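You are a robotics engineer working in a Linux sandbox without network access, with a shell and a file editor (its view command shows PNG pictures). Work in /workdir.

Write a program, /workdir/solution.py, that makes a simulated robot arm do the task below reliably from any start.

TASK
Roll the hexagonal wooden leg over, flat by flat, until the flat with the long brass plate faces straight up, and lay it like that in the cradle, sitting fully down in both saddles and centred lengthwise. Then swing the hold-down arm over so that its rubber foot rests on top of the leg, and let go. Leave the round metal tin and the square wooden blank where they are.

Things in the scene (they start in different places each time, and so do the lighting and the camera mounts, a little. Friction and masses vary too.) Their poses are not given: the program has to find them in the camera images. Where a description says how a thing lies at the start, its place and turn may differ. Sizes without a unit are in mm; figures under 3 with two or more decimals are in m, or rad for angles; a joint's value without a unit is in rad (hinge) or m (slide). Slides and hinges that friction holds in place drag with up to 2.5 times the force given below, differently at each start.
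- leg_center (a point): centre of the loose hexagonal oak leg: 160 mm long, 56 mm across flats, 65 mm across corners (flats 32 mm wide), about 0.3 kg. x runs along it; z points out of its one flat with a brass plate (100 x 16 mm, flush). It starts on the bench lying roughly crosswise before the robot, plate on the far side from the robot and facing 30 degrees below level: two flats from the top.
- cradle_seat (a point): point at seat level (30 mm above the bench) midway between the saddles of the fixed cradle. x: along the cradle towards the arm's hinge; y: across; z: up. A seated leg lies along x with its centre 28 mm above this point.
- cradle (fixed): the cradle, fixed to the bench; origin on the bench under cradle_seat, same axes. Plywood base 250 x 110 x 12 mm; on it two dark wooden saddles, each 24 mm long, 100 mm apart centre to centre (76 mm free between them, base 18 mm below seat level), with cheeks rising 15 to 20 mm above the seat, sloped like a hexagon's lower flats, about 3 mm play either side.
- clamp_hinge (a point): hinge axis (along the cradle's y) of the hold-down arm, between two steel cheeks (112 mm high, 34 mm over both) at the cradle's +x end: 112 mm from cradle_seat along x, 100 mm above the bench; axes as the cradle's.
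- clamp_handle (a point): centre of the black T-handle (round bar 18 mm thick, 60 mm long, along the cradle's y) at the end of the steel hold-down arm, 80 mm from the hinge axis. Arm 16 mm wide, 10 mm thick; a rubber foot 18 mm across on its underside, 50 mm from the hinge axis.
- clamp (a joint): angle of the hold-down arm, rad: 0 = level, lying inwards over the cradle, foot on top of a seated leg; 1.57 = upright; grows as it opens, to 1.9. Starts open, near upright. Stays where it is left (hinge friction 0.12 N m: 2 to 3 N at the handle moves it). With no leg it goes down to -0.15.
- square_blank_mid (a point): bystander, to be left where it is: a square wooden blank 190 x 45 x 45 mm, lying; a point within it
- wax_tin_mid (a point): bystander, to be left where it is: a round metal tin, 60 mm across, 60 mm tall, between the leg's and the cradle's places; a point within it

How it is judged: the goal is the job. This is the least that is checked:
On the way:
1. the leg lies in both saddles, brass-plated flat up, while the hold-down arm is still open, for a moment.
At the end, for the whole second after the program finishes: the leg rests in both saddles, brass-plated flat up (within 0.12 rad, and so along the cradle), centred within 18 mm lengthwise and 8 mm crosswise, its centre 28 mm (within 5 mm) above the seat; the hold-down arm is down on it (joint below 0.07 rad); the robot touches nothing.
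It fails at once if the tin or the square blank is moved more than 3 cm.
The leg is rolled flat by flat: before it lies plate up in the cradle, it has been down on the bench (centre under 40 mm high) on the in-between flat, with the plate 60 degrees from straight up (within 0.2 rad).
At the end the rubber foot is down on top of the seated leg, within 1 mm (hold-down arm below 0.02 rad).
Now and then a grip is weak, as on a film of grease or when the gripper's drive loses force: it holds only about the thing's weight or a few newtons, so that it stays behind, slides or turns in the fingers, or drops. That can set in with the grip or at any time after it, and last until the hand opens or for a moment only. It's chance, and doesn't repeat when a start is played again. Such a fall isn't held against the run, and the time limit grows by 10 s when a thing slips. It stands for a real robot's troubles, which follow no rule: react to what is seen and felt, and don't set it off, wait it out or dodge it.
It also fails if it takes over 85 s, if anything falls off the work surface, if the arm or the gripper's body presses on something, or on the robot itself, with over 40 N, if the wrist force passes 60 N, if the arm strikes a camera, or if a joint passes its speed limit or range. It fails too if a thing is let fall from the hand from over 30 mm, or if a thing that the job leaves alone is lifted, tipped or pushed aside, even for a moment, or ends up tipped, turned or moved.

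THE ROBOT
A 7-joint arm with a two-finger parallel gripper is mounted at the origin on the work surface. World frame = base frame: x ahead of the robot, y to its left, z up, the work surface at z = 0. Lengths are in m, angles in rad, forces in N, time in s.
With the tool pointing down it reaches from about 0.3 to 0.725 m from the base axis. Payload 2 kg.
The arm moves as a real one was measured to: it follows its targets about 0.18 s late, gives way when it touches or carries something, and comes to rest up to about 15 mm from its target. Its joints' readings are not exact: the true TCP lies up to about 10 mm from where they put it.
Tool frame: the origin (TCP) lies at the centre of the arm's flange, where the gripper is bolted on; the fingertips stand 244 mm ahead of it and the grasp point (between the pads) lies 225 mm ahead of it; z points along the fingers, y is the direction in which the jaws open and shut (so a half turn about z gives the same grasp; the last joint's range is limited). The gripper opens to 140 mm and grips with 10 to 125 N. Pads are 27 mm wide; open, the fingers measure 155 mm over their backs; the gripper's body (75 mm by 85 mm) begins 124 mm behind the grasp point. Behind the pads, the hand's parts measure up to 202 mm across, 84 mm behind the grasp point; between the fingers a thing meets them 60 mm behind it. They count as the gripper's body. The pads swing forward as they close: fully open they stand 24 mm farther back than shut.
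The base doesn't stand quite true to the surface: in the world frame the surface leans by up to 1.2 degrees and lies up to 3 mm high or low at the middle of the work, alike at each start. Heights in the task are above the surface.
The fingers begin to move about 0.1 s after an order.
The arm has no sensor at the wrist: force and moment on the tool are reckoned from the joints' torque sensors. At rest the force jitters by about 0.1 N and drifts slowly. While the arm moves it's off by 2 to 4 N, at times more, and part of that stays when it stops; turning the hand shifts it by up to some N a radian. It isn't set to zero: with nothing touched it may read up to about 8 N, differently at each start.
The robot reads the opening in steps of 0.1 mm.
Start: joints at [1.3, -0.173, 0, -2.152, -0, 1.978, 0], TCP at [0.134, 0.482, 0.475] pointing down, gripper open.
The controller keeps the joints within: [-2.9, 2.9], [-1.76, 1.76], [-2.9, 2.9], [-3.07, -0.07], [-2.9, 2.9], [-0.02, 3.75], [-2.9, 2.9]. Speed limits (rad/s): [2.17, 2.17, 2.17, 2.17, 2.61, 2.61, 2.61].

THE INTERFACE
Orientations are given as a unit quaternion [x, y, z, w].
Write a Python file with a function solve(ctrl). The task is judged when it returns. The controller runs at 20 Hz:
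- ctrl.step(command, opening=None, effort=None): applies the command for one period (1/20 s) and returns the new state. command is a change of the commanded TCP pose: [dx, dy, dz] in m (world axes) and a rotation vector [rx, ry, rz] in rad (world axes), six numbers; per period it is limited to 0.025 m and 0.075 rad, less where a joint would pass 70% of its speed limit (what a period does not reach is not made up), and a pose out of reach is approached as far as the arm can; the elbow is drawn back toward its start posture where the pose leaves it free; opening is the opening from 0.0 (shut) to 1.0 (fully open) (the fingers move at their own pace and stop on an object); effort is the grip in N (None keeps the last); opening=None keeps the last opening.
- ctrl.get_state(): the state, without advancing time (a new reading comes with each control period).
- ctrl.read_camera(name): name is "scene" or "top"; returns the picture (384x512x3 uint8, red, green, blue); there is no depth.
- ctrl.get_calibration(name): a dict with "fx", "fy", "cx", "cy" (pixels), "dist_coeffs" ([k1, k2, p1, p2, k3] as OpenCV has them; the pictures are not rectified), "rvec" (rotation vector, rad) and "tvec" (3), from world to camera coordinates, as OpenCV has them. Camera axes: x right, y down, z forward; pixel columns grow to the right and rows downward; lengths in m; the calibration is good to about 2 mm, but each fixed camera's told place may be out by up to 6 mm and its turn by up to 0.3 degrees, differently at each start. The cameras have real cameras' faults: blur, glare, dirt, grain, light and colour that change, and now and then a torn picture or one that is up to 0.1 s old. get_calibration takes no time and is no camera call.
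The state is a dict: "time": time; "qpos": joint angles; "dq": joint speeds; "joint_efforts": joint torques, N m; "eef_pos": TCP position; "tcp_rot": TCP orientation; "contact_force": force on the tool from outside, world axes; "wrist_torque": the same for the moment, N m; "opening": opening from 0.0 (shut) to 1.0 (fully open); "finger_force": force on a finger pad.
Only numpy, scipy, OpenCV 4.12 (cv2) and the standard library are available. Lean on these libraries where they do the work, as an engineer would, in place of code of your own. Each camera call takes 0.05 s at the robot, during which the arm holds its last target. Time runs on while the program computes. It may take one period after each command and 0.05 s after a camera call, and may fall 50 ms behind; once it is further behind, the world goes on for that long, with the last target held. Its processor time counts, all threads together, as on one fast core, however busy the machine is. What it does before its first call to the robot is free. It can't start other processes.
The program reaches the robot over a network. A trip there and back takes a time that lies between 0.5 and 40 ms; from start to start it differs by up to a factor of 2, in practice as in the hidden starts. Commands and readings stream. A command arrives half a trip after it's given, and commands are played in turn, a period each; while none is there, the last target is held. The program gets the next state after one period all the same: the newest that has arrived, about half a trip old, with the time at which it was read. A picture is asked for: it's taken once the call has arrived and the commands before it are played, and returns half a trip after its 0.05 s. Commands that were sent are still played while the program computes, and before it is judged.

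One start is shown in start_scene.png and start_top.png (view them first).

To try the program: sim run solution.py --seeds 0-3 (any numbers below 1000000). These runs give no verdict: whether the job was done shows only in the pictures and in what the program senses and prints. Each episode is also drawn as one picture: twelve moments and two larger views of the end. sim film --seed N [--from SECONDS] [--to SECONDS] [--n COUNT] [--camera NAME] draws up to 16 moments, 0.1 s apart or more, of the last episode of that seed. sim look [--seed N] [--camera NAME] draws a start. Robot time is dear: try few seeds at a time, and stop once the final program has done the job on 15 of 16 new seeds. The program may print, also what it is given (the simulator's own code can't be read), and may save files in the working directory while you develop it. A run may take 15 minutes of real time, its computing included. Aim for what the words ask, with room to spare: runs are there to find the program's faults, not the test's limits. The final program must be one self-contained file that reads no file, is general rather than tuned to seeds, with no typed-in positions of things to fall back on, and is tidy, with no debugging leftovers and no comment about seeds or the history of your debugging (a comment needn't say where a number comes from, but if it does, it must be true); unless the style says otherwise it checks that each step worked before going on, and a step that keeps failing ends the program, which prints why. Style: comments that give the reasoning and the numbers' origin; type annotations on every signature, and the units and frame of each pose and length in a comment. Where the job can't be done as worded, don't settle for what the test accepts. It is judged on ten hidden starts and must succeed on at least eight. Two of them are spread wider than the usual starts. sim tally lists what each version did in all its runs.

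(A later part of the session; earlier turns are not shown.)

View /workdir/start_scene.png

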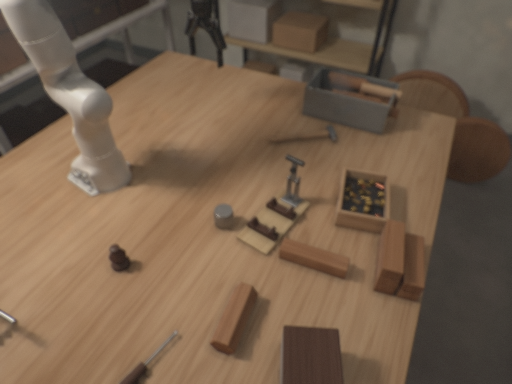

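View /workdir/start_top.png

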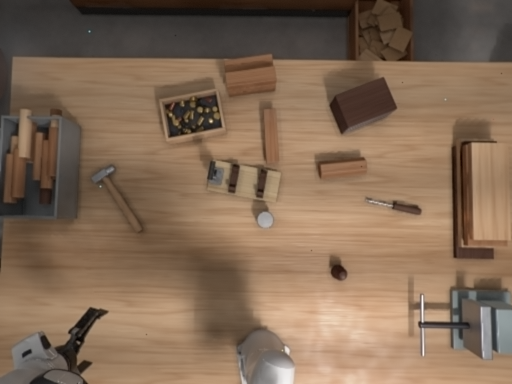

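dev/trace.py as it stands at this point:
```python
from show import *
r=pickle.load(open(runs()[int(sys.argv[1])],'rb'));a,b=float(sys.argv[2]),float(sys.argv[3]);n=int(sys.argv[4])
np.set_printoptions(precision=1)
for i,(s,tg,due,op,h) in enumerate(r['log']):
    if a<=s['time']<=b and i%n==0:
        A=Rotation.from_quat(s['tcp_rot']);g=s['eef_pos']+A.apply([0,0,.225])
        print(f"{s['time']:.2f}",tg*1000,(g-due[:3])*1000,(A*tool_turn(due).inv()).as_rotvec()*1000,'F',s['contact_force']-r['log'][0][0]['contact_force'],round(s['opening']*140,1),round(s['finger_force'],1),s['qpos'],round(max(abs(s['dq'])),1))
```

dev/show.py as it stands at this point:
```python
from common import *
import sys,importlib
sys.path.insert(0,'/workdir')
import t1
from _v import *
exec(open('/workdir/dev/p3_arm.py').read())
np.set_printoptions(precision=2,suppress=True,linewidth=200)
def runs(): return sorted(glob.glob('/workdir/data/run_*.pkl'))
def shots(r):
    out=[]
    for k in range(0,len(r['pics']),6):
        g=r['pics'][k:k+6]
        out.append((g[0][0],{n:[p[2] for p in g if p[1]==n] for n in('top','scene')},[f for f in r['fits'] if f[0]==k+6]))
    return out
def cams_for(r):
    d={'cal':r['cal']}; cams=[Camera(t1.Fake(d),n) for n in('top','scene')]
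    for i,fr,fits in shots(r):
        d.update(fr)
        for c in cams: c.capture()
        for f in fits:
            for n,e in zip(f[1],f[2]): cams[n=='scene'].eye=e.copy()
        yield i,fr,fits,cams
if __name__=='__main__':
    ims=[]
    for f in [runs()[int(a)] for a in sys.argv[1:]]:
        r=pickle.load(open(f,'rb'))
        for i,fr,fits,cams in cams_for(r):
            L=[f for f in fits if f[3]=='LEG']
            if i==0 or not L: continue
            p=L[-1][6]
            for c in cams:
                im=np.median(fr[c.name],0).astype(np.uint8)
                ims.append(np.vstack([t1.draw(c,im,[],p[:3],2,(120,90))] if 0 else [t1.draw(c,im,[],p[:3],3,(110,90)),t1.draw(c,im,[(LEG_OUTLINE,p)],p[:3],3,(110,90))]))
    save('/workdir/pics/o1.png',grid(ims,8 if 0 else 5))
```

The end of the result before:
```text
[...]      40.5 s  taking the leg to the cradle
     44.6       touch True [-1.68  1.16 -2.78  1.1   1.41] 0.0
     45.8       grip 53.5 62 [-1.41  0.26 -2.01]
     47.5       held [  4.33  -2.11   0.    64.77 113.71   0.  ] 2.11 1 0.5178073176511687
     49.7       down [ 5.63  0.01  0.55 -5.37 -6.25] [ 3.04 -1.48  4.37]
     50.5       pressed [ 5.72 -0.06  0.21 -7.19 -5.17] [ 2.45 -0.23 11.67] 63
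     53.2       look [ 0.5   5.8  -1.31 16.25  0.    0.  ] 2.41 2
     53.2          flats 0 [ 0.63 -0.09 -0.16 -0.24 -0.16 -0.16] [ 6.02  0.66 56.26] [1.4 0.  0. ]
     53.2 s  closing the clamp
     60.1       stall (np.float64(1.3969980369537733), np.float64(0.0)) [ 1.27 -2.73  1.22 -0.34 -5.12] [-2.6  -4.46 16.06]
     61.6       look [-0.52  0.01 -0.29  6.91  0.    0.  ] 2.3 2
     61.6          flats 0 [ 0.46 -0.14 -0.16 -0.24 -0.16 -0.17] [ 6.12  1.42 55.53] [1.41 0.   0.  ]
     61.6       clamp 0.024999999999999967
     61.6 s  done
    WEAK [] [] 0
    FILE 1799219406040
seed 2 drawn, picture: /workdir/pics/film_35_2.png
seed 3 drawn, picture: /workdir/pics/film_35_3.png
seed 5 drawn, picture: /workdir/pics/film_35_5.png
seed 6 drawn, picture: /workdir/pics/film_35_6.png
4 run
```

```bash
cd /workdir; sim film --seed 2 --from 39.5 --to 44 --n 12; cd dev; python3 trace.py 0 39.5 44 2 | cut -c1-190; python3 - <<'E'
from show import *
ims=[]
for ri in range(4):
    r=pickle.load(open(runs()[ri],'rb'))
    cams={n:Camera(t1.Fake({'cal':r['cal']}),n) for n in('top','scene')}
    for f in r['fits']:
        if np.ndim(f[5])==2:
            for n,e in zip(f[1],f[2]):
                cams[n].eye=e;im=[p[2] for p in r['pics'][:f[0]] if p[1]==n][-1]
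                ims.append(np.vstack([t1.draw(cams[n],im,[(LEG_OUTLINE,q)] if q is not None else [],f[6][:3],3,(110,90)) for q in(None,f[6])]))
save('/workdir/pics/o1.png',grid(ims,6))
E
```

View /workdir/pics/o1.png

```text
picture: /workdir/pics/part_0_2.png
39.57 [  472.1  -318.6    80.3 -1898.9  -534.4] [ 0.1 -0.2  0.3] [-5.7  1.7 -0.3] F [-3.4  0.9  1.3] 53.4 61.5 [-0.5  0.8 -0.1 -1.3 -0.   1.5  1.4] 0.0
39.67 [  472.1  -318.6    80.3 -1898.9  -534.4] [-0.2 -0.4  0.3] [-4.4  1.6 -1.5] F [-2.7 -0.   0.6] 64.1 0.0 [-0.5  0.8 -0.1 -1.3 -0.   1.5  1.4] 0.0
39.77 [  472.1  -318.6    80.3 -1898.9  -534.4] [-0.4 -0.6  0.2] [-3.   0.9 -2.8] F [-2.7 -0.   0.3] 75.3 0.0 [-0.5  0.8 -0.1 -1.3 -0.   1.5  1.4] 0.0
39.87 [  472.1  -318.6    80.3 -1898.9  -534.4] [-0.5 -0.7  0.1] [-1.8  0.3 -3.5] F [-2.9  1.1 -0.2] 86.5 0.0 [-0.5  0.8 -0.1 -1.3 -0.   1.5  1.4] 0.0
39.97 [  472.1  -318.6    80.3 -1898.9  -534.4] [-0.4 -0.5  0.1] [-1.  -0.1 -3.5] F [-3.3  0.7  0.1] 97.8 0.0 [-0.5  0.8 -0.1 -1.3 -0.   1.5  1.4] 0.0
40.07 [  472.1  -318.6    80.3 -1898.9  -534.4] [-0.3 -0.4  0. ] [-0.5 -0.3 -3. ] F [-3.3  0.6  0.1] 104.0 0.0 [-0.5  0.8 -0.1 -1.3 -0.   1.5  1.4] 0.0
40.17 [  472.2  -318.6    80.6 -1898.9  -534.4] [-0.3 -0.3 -0.1] [-0.2 -0.4 -2.4] F [-2.6 -0.3  0.2] 104.0 0.0 [-0.5  0.8 -0.1 -1.3 -0.   1.5  1.4] 0.0
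40.27 [  473.7  -319.1    83.1 -1898.9  -534.4] [-0.  -0.3  0. ] [-0.4 -0.9 -1.7] F [-2.5 -0.6  0.4] 104.0 0.0 [-0.5  0.8 -0.1 -1.3 -0.   1.5  1.4] 0.0
40.37 [  477.3  -320.3    89.6 -1898.9  -534.4] [ 0.8 -0.5  0.3] [-1.7 -3.7 -0.6] F [-1.8  0.4 -1.1] 104.0 0.0 [-0.5  0.8 -0.1 -1.3 -0.   1.5  1.4] 0.1
40.47 [  482.2  -322.     98.4 -1898.9  -534.4] [ 0.7 -0.1  1.9] [-2.2 -5.   0. ] F [-3.7  1.2 -0.9] 104.0 0.0 [-0.5  0.8 -0.1 -1.3 -0.   1.5  1.4] 0.2
40.57 [  487.3  -323.7   107.4 -1898.9  -534.4] [0.3 0.8 4.9] [-2.4 -5.3  0.2] F [-3.5  1.2 -0. ] 104.0 0.0 [-0.5  0.8 -0.1 -1.2 -0.   1.5  1.4] 0.4
40.67 [  491.9  -325.3   115.7 -1898.9  -534.4] [0.1 1.5 7.9] [-2.8 -5.5  0. ] F [-1.3 -0.2 -0.8] 104.0 0.0 [-0.5  0.8 -0.1 -1.2 -0.   1.4  1.4] 0.5
40.77 [  495.1  -326.4   121.3 -1898.9  -534.4] [0.  1.9 9.8] [-3.6 -5.3 -0.3] F [-3.2  1.5  0.9] 104.0 0.0 [-0.5  0.8 -0.1 -1.1 -0.   1.4  1.4] 0.5
40.87 [  496.1  -326.7   123.2 -1898.9  -534.4] [0.  1.9 9.7] [-4.4 -4.9 -0.9] F [-2.2  0.9  0.9] 104.0 0.0 [-0.5  0.8 -0.1 -1.1 -0.   1.4  1.4] 0.4
40.97 [  496.2  -326.8   123.3 -1898.9  -534.4] [0.2 1.4 7.8] [-4.8 -4.  -1.5] F [-1.   1.2 -0.7] 104.0 0.0 [-0.5  0.8 -0.1 -1.  -0.   1.3  1.4] 0.3
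41.07 [  496.2  -326.8   127.1 -1898.9  -534.4] [0.6 0.6 5. ] [-4.5 -2.1 -2.3] F [-2.  -0.4  0.3] 104.0 0.0 [-0.5  0.8 -0.1 -1.  -0.   1.3  1.4] 0.2
41.17 [  494.2  -325.6   139.7 -1897.   -529.2] [ 0.4 -0.   2.3] [-3.6  1.1 -3.4] F [-2.5 -0.6 -0.2] 104.0 0.0 [-0.5  0.8 -0.1 -1.  -0.   1.3  1.4] 0.1
41.27 [  484.1  -319.5   154.2 -1887.5  -503.8] [ 1.3 -1.5 -1.6] [-5.5  1.  -4.8] F [-1.2  0.2 -1.6] 104.0 0.0 [-0.5  0.8 -0.1 -1.  -0.1  1.3  1.4] 0.1
41.37 [  463.6  -307.2   160.3 -1868.   -451.8] [ 6.6 -5.5 -5.4] [-7.8  2.6 -9.5] F [-2.2  0.1 -1.1] 104.0 0.0 [-0.5  0.8 -0.1 -1.  -0.1  1.3  1.4] 0.5
41.47 [  438.2  -292.1   160.8 -1844.   -387.7] [ 18.7 -13.4  -6.2] [ -7.4  10.6 -20.3] F [-1.6 -0.1 -0.7] 104.0 0.0 [-0.5  0.8 -0.1 -1.1 -0.1  1.4  1.4] 0.9
41.57 [  412.5  -276.6   160.8 -1819.7  -322.6] [ 39.  -26.3  -1.1] [-10.1  17.8 -35.5] F [-3.7  1.2 -2.9] 104.0 0.0 [-0.5  0.7 -0.1 -1.2 -0.1  1.4  1.4] 1.0
41.67 [  386.8  -261.2   160.8 -1795.3  -257.4] [ 66.8 -43.1  12.9] [-21.7  10.6 -51.2] F [-2.5  1.1 -1.7] 104.0 0.0 [-0.5  0.6 -0.1 -1.3 -0.1  1.5  1.4] 1.0
41.77 [  362.9  -245.2   160.8 -1771.3  -193.5] [ 96.6 -60.9  34.4] [-37.1  -6.7 -63.6] F [-3.4 -0.4 -1.9] 104.0 0.0 [-0.5  0.5 -0.1 -1.4 -0.1  1.6  1.3] 1.1
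41.87 [  349.1  -225.7   160.8 -1749.9  -136.1] [125.1 -77.6  59.8] [-53.2 -29.8 -73.6] F [-3.  -1.  -0.6] 104.0 0.0 [-0.5  0.4 -0.1 -1.5 -0.1  1.7  1.3] 1.1
41.97 [  351.   -201.    160.8 -1732.2   -89. ] [147.7 -90.8  84.7] [-68.7 -55.7 -79. ] F [-3.5 -1.8  0.6] 104.0 0.0 [-0.5  0.3 -0.1 -1.6 -0.1  1.8  1.3] 1.1
42.07 [  361.   -174.1   160.1 -1716.9   -48.1] [156.4 -94.4  99.6] [-74.2 -66.  -73.7] F [-3.1 -1.9  2.8] 104.0 0.0 [-0.5  0.2 -0.  -1.7 -0.1  1.8  1.3] 1.2
42.17 [  369.6  -152.8   156.8 -1705.1   -16.6] [150.8 -85.7  94.1] [-60.9 -46.4 -50.2] F [-3.5 -1.3  4.5] 104.0 0.0 [-0.5  0.1 -0.  -1.8 -0.1  1.9  1.3] 1.3
42.27 [  373.5  -143.2   152.  -1699.8    -2.4] [131.3 -68.   66.2] [-31.7   8.3 -29.3] F [-0.5  0.2  4.7] 104.0 0.0 [-0.4  0.   0.  -2.  -0.   2.   1.3] 1.4
42.37 [  374.1  -141.6   150.  -1698.9     0. ] [105.4 -52.3  25.3] [ -7.8  66.2 -22.6] F [11.6 -4.2 10.2] 104.1 2.6 [-0.4  0.   0.  -2.1 -0.   2.   1.4] 1.3
42.47 [  374.1  -141.6   150.  -1698.9     0. ] [103.6 -52.7   4.9] [-12.2  52.2 -25. ] F [14.4 -4.8 11.8] 104.1 8.7 [-0.4  0.   0.  -2.2 -0.   2.1  1.4] 0.6
42.88 [  374.1  -141.6   150.  -1698.9     0. ] [103.2 -54.8   0.6] [-16.   26.2 -32.2] F [17.1 -7.1  8.7] 104.1 10.7 [-0.4 -0.   0.  -2.2 -0.   2.2  1.4] 0.0
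42.98 [  376.3  -138.9   151.5 -1701.9     0. ] [106.  -56.4   2.3] [-17.4  16.2 -34.6] F [32.4 -9.9  1.3] 96.6 16.6 [-0.4 -0.   0.  -2.2 -0.   2.2  1.4] 0.4
43.08 [  479.8  -198.8   152.6 -1733.9   -14.9] [13.  -1.2  2.9] [-30.7 -46.6  -8. ] F [ 41.3 -13.7  -3.8] 71.9 22.9 [-0.4 -0.   0.  -2.2 -0.   2.3  1.4] 0.6
43.17 [  492.8  -200.    155.5 -1742.5    36.2] [13.  -1.8  2.9] [-32.  -35.3 -13.2] F [ 42.1 -16.3  -3.6] 47.3 33.1 [-0.4 -0.   0.  -2.2 -0.   2.3  1.4] 0.4
43.27 [  492.8  -200.    155.5 -1742.5    36.2] [15.1 -2.   2.7] [-33.7 -43.  -13.4] F [16.4 -7.7 16. ] 47.0 11.5 [-0.4 -0.   0.  -2.3 -0.   2.3  1.4] 0.2
43.38 [  492.8  -200.    155.5 -1742.5    36.2] [ 3.2  3.1 -0.7] [-22.2 -19.8 -17.8] F [20.8 -8.4  6. ] 71.8 13.5 [-0.4 -0.   0.  -2.3 -0.   2.3  1.4] 0.2
43.48 [  492.8  -200.    155.5 -1742.5    36.2] [-1.1  4.8 -2.3] [-20.  -15.8 -22.6] F [28.6 -9.8  1.8] 79.6 16.6 [-0.4 -0.   0.  -2.3 -0.   2.3  1.4] 0.0
43.58 [  492.7  -200.    155.9 -1742.5    36.2] [-1.   4.8 -2.3] [-19.5 -16.4 -24.6] F [ 27.7 -10.2   2.6] 79.6 15.9 [-0.4 -0.   0.  -2.3 -0.   2.3  1.4] 0.0
43.67 [  491.8  -195.2   153.6 -1766.7    55.9] [ 0.2  0.7 -0.2] [-13.5   0.3  -8.3] F [ 26.4 -11.2   2.8] 79.6 15.7 [-0.4 -0.   0.  -2.3 -0.   2.3  1.4] 0.1
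43.77 [  491.8  -195.    153.6 -1768.5    56. ] [ 0.4  1.5 -0.6] [-11.5  -7.1 -16. ] F [ 28.1 -11.6   3.7] 79.6 16.3 [-0.4 -0.   0.  -2.3  0.   2.3  1.4] 0.1
```

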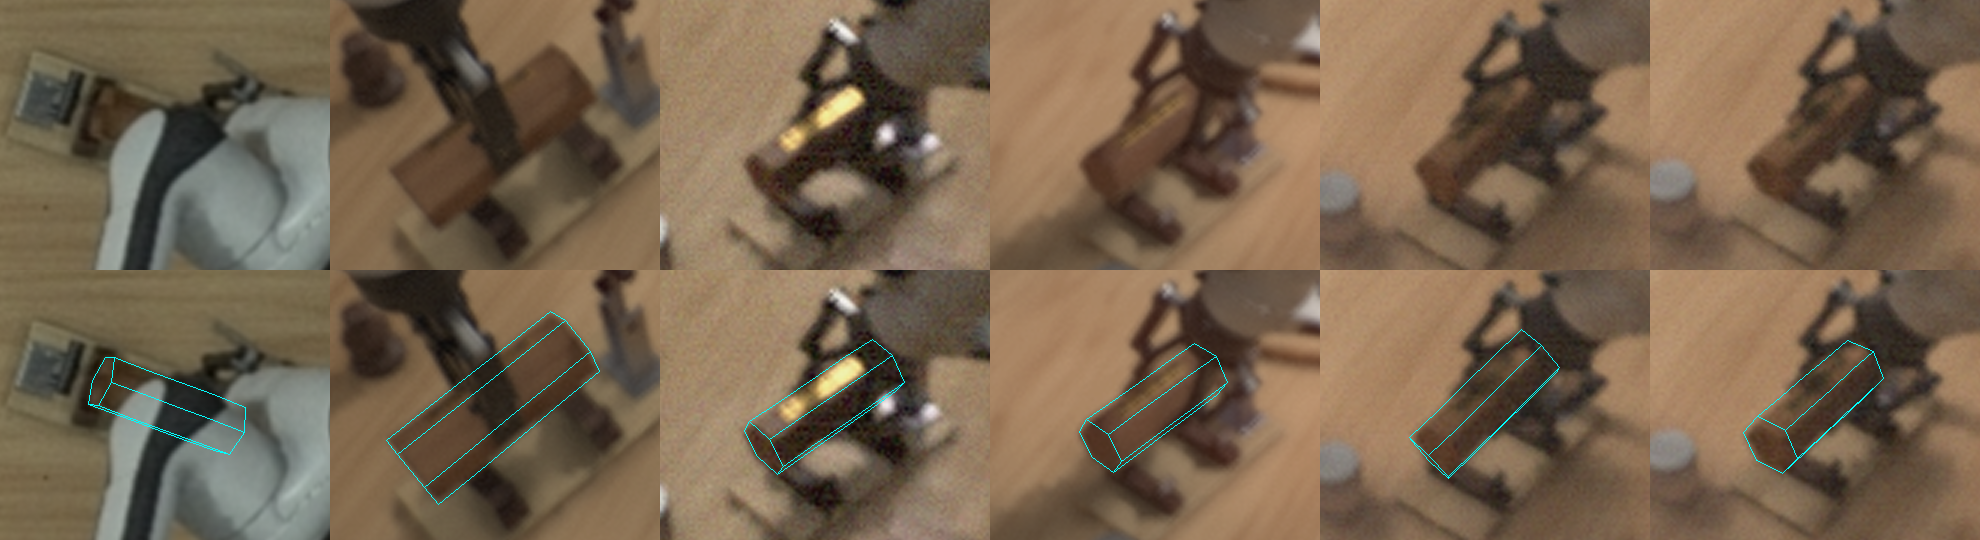

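```bash
cd /workdir/dev; python3 - <<'E'
from show import *
np.set_printoptions(precision=2)
r=pickle.load(open(runs()[0],'rb'));L=r['log']
for i,(s,tg,due,op,h) in enumerate(L):
    if 41.1<s['time']<42.5:
        J=joint_frames(s['qpos'][None])[0];ax,o=J[:,:3,2],J[:,:3,3];Jm=np.c_[np.cross(ax,o[-1]-o),ax].T
        d=np.r_[tcp(tg)-tcp(L[i-1][1]),(tool_turn(tg)*tool_turn(L[i-1][1]).inv()).as_rotvec()]
        print(round(s['time'],2),'cmd',d[:3]*1000,'got',(s['eef_pos']-L[i-1][0]['eef_pos'])*1000,'dq',s['dq'],'need',np.linalg.pinv(Jm)@d*20,round(s['qpos'][3],2),np.linalg.svd(Jm)[1][-1].round(3))
# lost motion over all runs
for f in runs()+sorted(glob.glob('/workdir/data/old/run*')):
    L=pickle.load(open(f,'rb'))['log']
    e=[np.linalg.norm(s['eef_pos']+Rotation.from_quat(s['tcp_rot']).apply([0,0,.225])-due[:3]) for s,tg,due,op,h in L]
    k=np.argmax(e);print(round(max(e),3),L[k][0]['time'],L[k][0]['qpos'],np.max([abs(l[0]['dq']) for l in L],0))
E
```

```text
41.12 cmd [-0.58  0.35  5.27] got [ 0.53 -0.62 -0.73] dq [-0.01  0.11  0.    0.17 -0.   -0.1   0.  ] need [ 0.   -0.14 -0.    0.03 -0.01 -0.14 -0.02] -1.01 0.077
41.17 cmd [-2.31  1.39  7.96] got [ 0.32 -0.5   0.02] dq [-0.01  0.06 -0.    0.13 -0.01 -0.1  -0.  ] need [ 0.02 -0.45 -0.01 -0.38 -0.02  0.02 -0.03] -1.01 0.076
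41.22 cmd [-5.2   3.11  8.99] got [-0.03 -0.33  1.19] dq [-0.01 -0.03 -0.    0.04 -0.01 -0.04 -0.  ] need [ 0.05 -0.94 -0.   -1.2  -0.04  0.44 -0.04] -1.0 0.076
41.27 cmd [-9.27  5.51  8.35] got [-0.14 -0.26  2.69] dq [-0.   -0.1  -0.   -0.01 -0.02  0.    0.  ] need [ 0.09 -1.62  0.   -2.42 -0.07  1.12 -0.04] -1.0 0.076
41.32 cmd [-13.39   7.86   6.7 ] got [-0.58 -0.01  4.3 ] dq [-0.   -0.25  0.   -0.19 -0.02  0.06 -0.  ] need [ 0.13 -2.28  0.01 -3.64 -0.09  1.84 -0.04] -1.01 0.076
41.37 cmd [-16.41   9.49   4.75] got [-1.5   0.5   5.29] dq [ 0.   -0.43  0.01 -0.47 -0.02  0.24 -0.  ] need [ 0.15 -2.68  0.02 -4.43 -0.1   2.32 -0.04] -1.02 0.078
41.42 cmd [-18.31  10.39   3.46] got [-2.42  0.94  5.72] dq [-0.   -0.58  0.02 -0.72 -0.02  0.4  -0.  ] need [ 0.15 -2.83  0.03 -4.73 -0.1   2.53 -0.05] -1.05 0.083
41.47 cmd [-19.05  10.6    2.88] got [-3.42  1.41  5.73] dq [-0.   -0.7   0.02 -0.92 -0.02  0.53  0.  ] need [ 0.12 -2.75  0.03 -4.59 -0.1   2.49 -0.07] -1.09 0.088
41.52 cmd [-19.19  10.47   2.66] got [-4.    1.7   6.27] dq [-0.   -0.77  0.03 -0.98 -0.03  0.66 -0.  ] need [ 0.1  -2.59  0.03 -4.28 -0.09  2.35 -0.09] -1.14 0.095
41.57 cmd [-19.32  10.33   2.44] got [-4.    1.79  7.93] dq [-0.   -0.84  0.03 -0.99 -0.03  0.75 -0.  ] need [ 0.07 -2.43  0.03 -3.99 -0.08  2.21 -0.1 ] -1.19 0.101
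41.62 cmd [-19.45  10.19   2.21] got [-4.11  1.97 10.  ] dq [-0.   -0.91  0.03 -0.99 -0.03  0.8  -0.01] need [ 0.05 -2.3   0.03 -3.74 -0.07  2.09 -0.12] -1.24 0.108
41.67 cmd [-19.56  10.04   1.98] got [-4.47  2.26 12.02] dq [ 0.   -0.97  0.02 -0.99 -0.03  0.82 -0.04] need [ 0.03 -2.19  0.03 -3.51 -0.05  1.98 -0.13] -1.29 0.114
41.72 cmd [-19.41   9.96   1.74] got [-5.09  2.6  13.6 ] dq [ 0.   -1.02  0.02 -1.   -0.03  0.83 -0.07] need [ 0.01 -2.07  0.03 -3.28 -0.03  1.86 -0.15] -1.34 0.121
41.77 cmd [-17.94  10.21   1.47] got [-5.87  2.96 14.72] dq [ 0.   -1.06  0.01 -1.01 -0.02  0.83 -0.09] need [ 0.02 -1.88  0.04 -2.95 -0.01  1.68 -0.13] -1.39 0.127
41.82 cmd [-15.13  10.82   1.19] got [-6.67  3.43 15.25] dq [-0.   -1.09  0.02 -1.02 -0.01  0.84 -0.11] need [ 0.04 -1.63  0.06 -2.52  0.02  1.47 -0.08] -1.44 0.133
41.87 cmd [-10.99  11.8    0.92] got [-7.32  4.13 15.33] dq [-0.01 -1.11  0.03 -1.03 -0.    0.85 -0.12] need [ 0.09 -1.33  0.09 -2.02  0.05  1.21  0.01] -1.49 0.14
41.92 cmd [-6.02 13.03  0.68] got [-7.66  5.29 14.82] dq [-0.   -1.12  0.07 -1.05 -0.    0.85 -0.09] need [ 0.15 -1.01  0.13 -1.51  0.07  0.96  0.12] -1.54 0.146
41.97 cmd [-2.36 13.93  0.51] got [-7.55  7.32 13.3 ] dq [ 0.   -1.1   0.15 -1.09 -0.    0.8  -0.04] need [ 0.2  -0.78  0.16 -1.15  0.08  0.78  0.21] -1.6 0.152
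42.02 cmd [-0.01 14.49  0.37] got [-7.07 10.01 10.3 ] dq [ 0.01 -1.04  0.23 -1.13 -0.    0.73 -0.  ] need [ 0.23 -0.62  0.19 -0.91  0.09  0.67  0.26] -1.65 0.159
42.07 cmd [ 0.99 14.06 -0.41] got [-6.22 12.96  5.78] dq [ 0.06 -0.94  0.28 -1.19  0.    0.67  0.  ] need [ 0.22 -0.51  0.19 -0.78  0.09  0.62  0.28] -1.71 0.165
42.12 cmd [ 0.87 12.44 -1.18] got [-5.12 15.69  0.31] dq [ 0.14 -0.82  0.29 -1.25  0.06  0.63  0.  ] need [ 0.2  -0.42  0.18 -0.68  0.08  0.57  0.25] -1.77 0.172
42.17 cmd [ 0.69  9.92 -1.93] got [-4.27 17.73 -5.75] dq [ 0.2  -0.67  0.29 -1.31  0.11  0.62  0.05] need [ 0.16 -0.31  0.15 -0.55  0.07  0.49  0.2 ] -1.84 0.179
42.22 cmd [ 0.45  6.52 -2.66] got [ -4.25  18.56 -11.83] dq [ 0.23 -0.52  0.27 -1.36  0.11  0.59  0.12] need [ 0.1  -0.17  0.1  -0.39  0.05  0.39  0.13] -1.9 0.186
42.27 cmd [ 0.24  3.52 -2.02] got [ -5.37  17.99 -17.83] dq [ 0.23 -0.36  0.23 -1.41  0.09  0.54  0.15] need [ 0.06 -0.07  0.06 -0.22  0.03  0.24  0.07] -1.97 0.193
42.32 cmd [ 0.1   1.44 -1.35] got [ -7.7   16.29 -23.27] dq [ 0.19 -0.21  0.17 -1.46  0.06  0.46  0.15] need [ 0.02 -0.02  0.02 -0.1   0.01  0.12  0.03] -2.04 0.2
42.37 cmd [ 0.02  0.27 -0.68] got [ -5.59  11.6  -21.65] dq [ 0.13 -0.07  0.1  -1.01 -0.    1.32  0.22] need [ 0.    0.01  0.   -0.03  0.    0.04  0.01] -2.11 0.206
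42.42 cmd [ 0.    0.   -0.01] got [ -2.65   6.31 -14.11] dq [ 0.07 -0.03  0.04 -0.72  0.03  0.98  0.1 ] need [-0.  0. -0. -0. -0.  0.  0.] -2.15 0.21
42.47 cmd [0. 0. 0.] got [-2.29  3.02 -8.82] dq [ 0.02 -0.05  0.   -0.45  0.05  0.63  0.02] need [0. 0. 0. 0. 0. 0. 0.] -2.18 0.212
0.208 42.0667 [-0.47  0.17 -0.05 -1.71 -0.06  1.84  1.33] [0.72 1.12 0.55 1.46 1.5  1.32 1.56]
0.073 39.9667 [ 0.1   0.15  0.11 -1.9   0.13  1.79 -1.23] [0.62 1.13 0.67 1.3  1.11 0.75 1.33]
0.042 41.1083 [ 0.24  0.09  0.2  -2.05  0.11  1.99 -1.08] [0.61 1.19 0.37 1.42 1.24 0.96 1.3 ]
0.146 53.0167 [ 0.23  0.14  0.13 -1.82  0.07  1.98 -1.21] [0.65 1.11 0.65 1.43 1.08 1.03 1.31]
0.025 8.3083 [ 0.02  0.07 -0.03 -2.23  0.01  2.28 -1.86] [0.8  0.91 0.4  0.85 0.78 0.59 1.27]
0.025 33.475 [ 0.42 -0.28  0.01 -2.73 -0.91  2.77 -0.15] [0.8  1.21 0.59 1.36 1.75 1.07 1.82]
0.041 14.4083 [-0.21  0.58  0.04 -1.46 -0.25  1.68  0.96] [0.6  1.1  0.29 1.39 0.47 0.91 0.55]
0.142 39.1833 [-0.42  0.12 -0.09 -1.86 -0.12  1.82  1.21] [0.65 1.19 0.62 1.42 1.24 0.77 1.32]
0.054 31.7417 [ 0.37  0.05 -0.56 -2.52  0.04  3.07 -1.49] [0.66 1.06 0.68 1.35 1.83 1.2  1.81]
0.103 65.7333 [ 0.15  0.04  0.19 -2.    0.12  1.95 -1.15] [0.61 1.18 0.78 1.36 1.14 1.02 1.35]
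```

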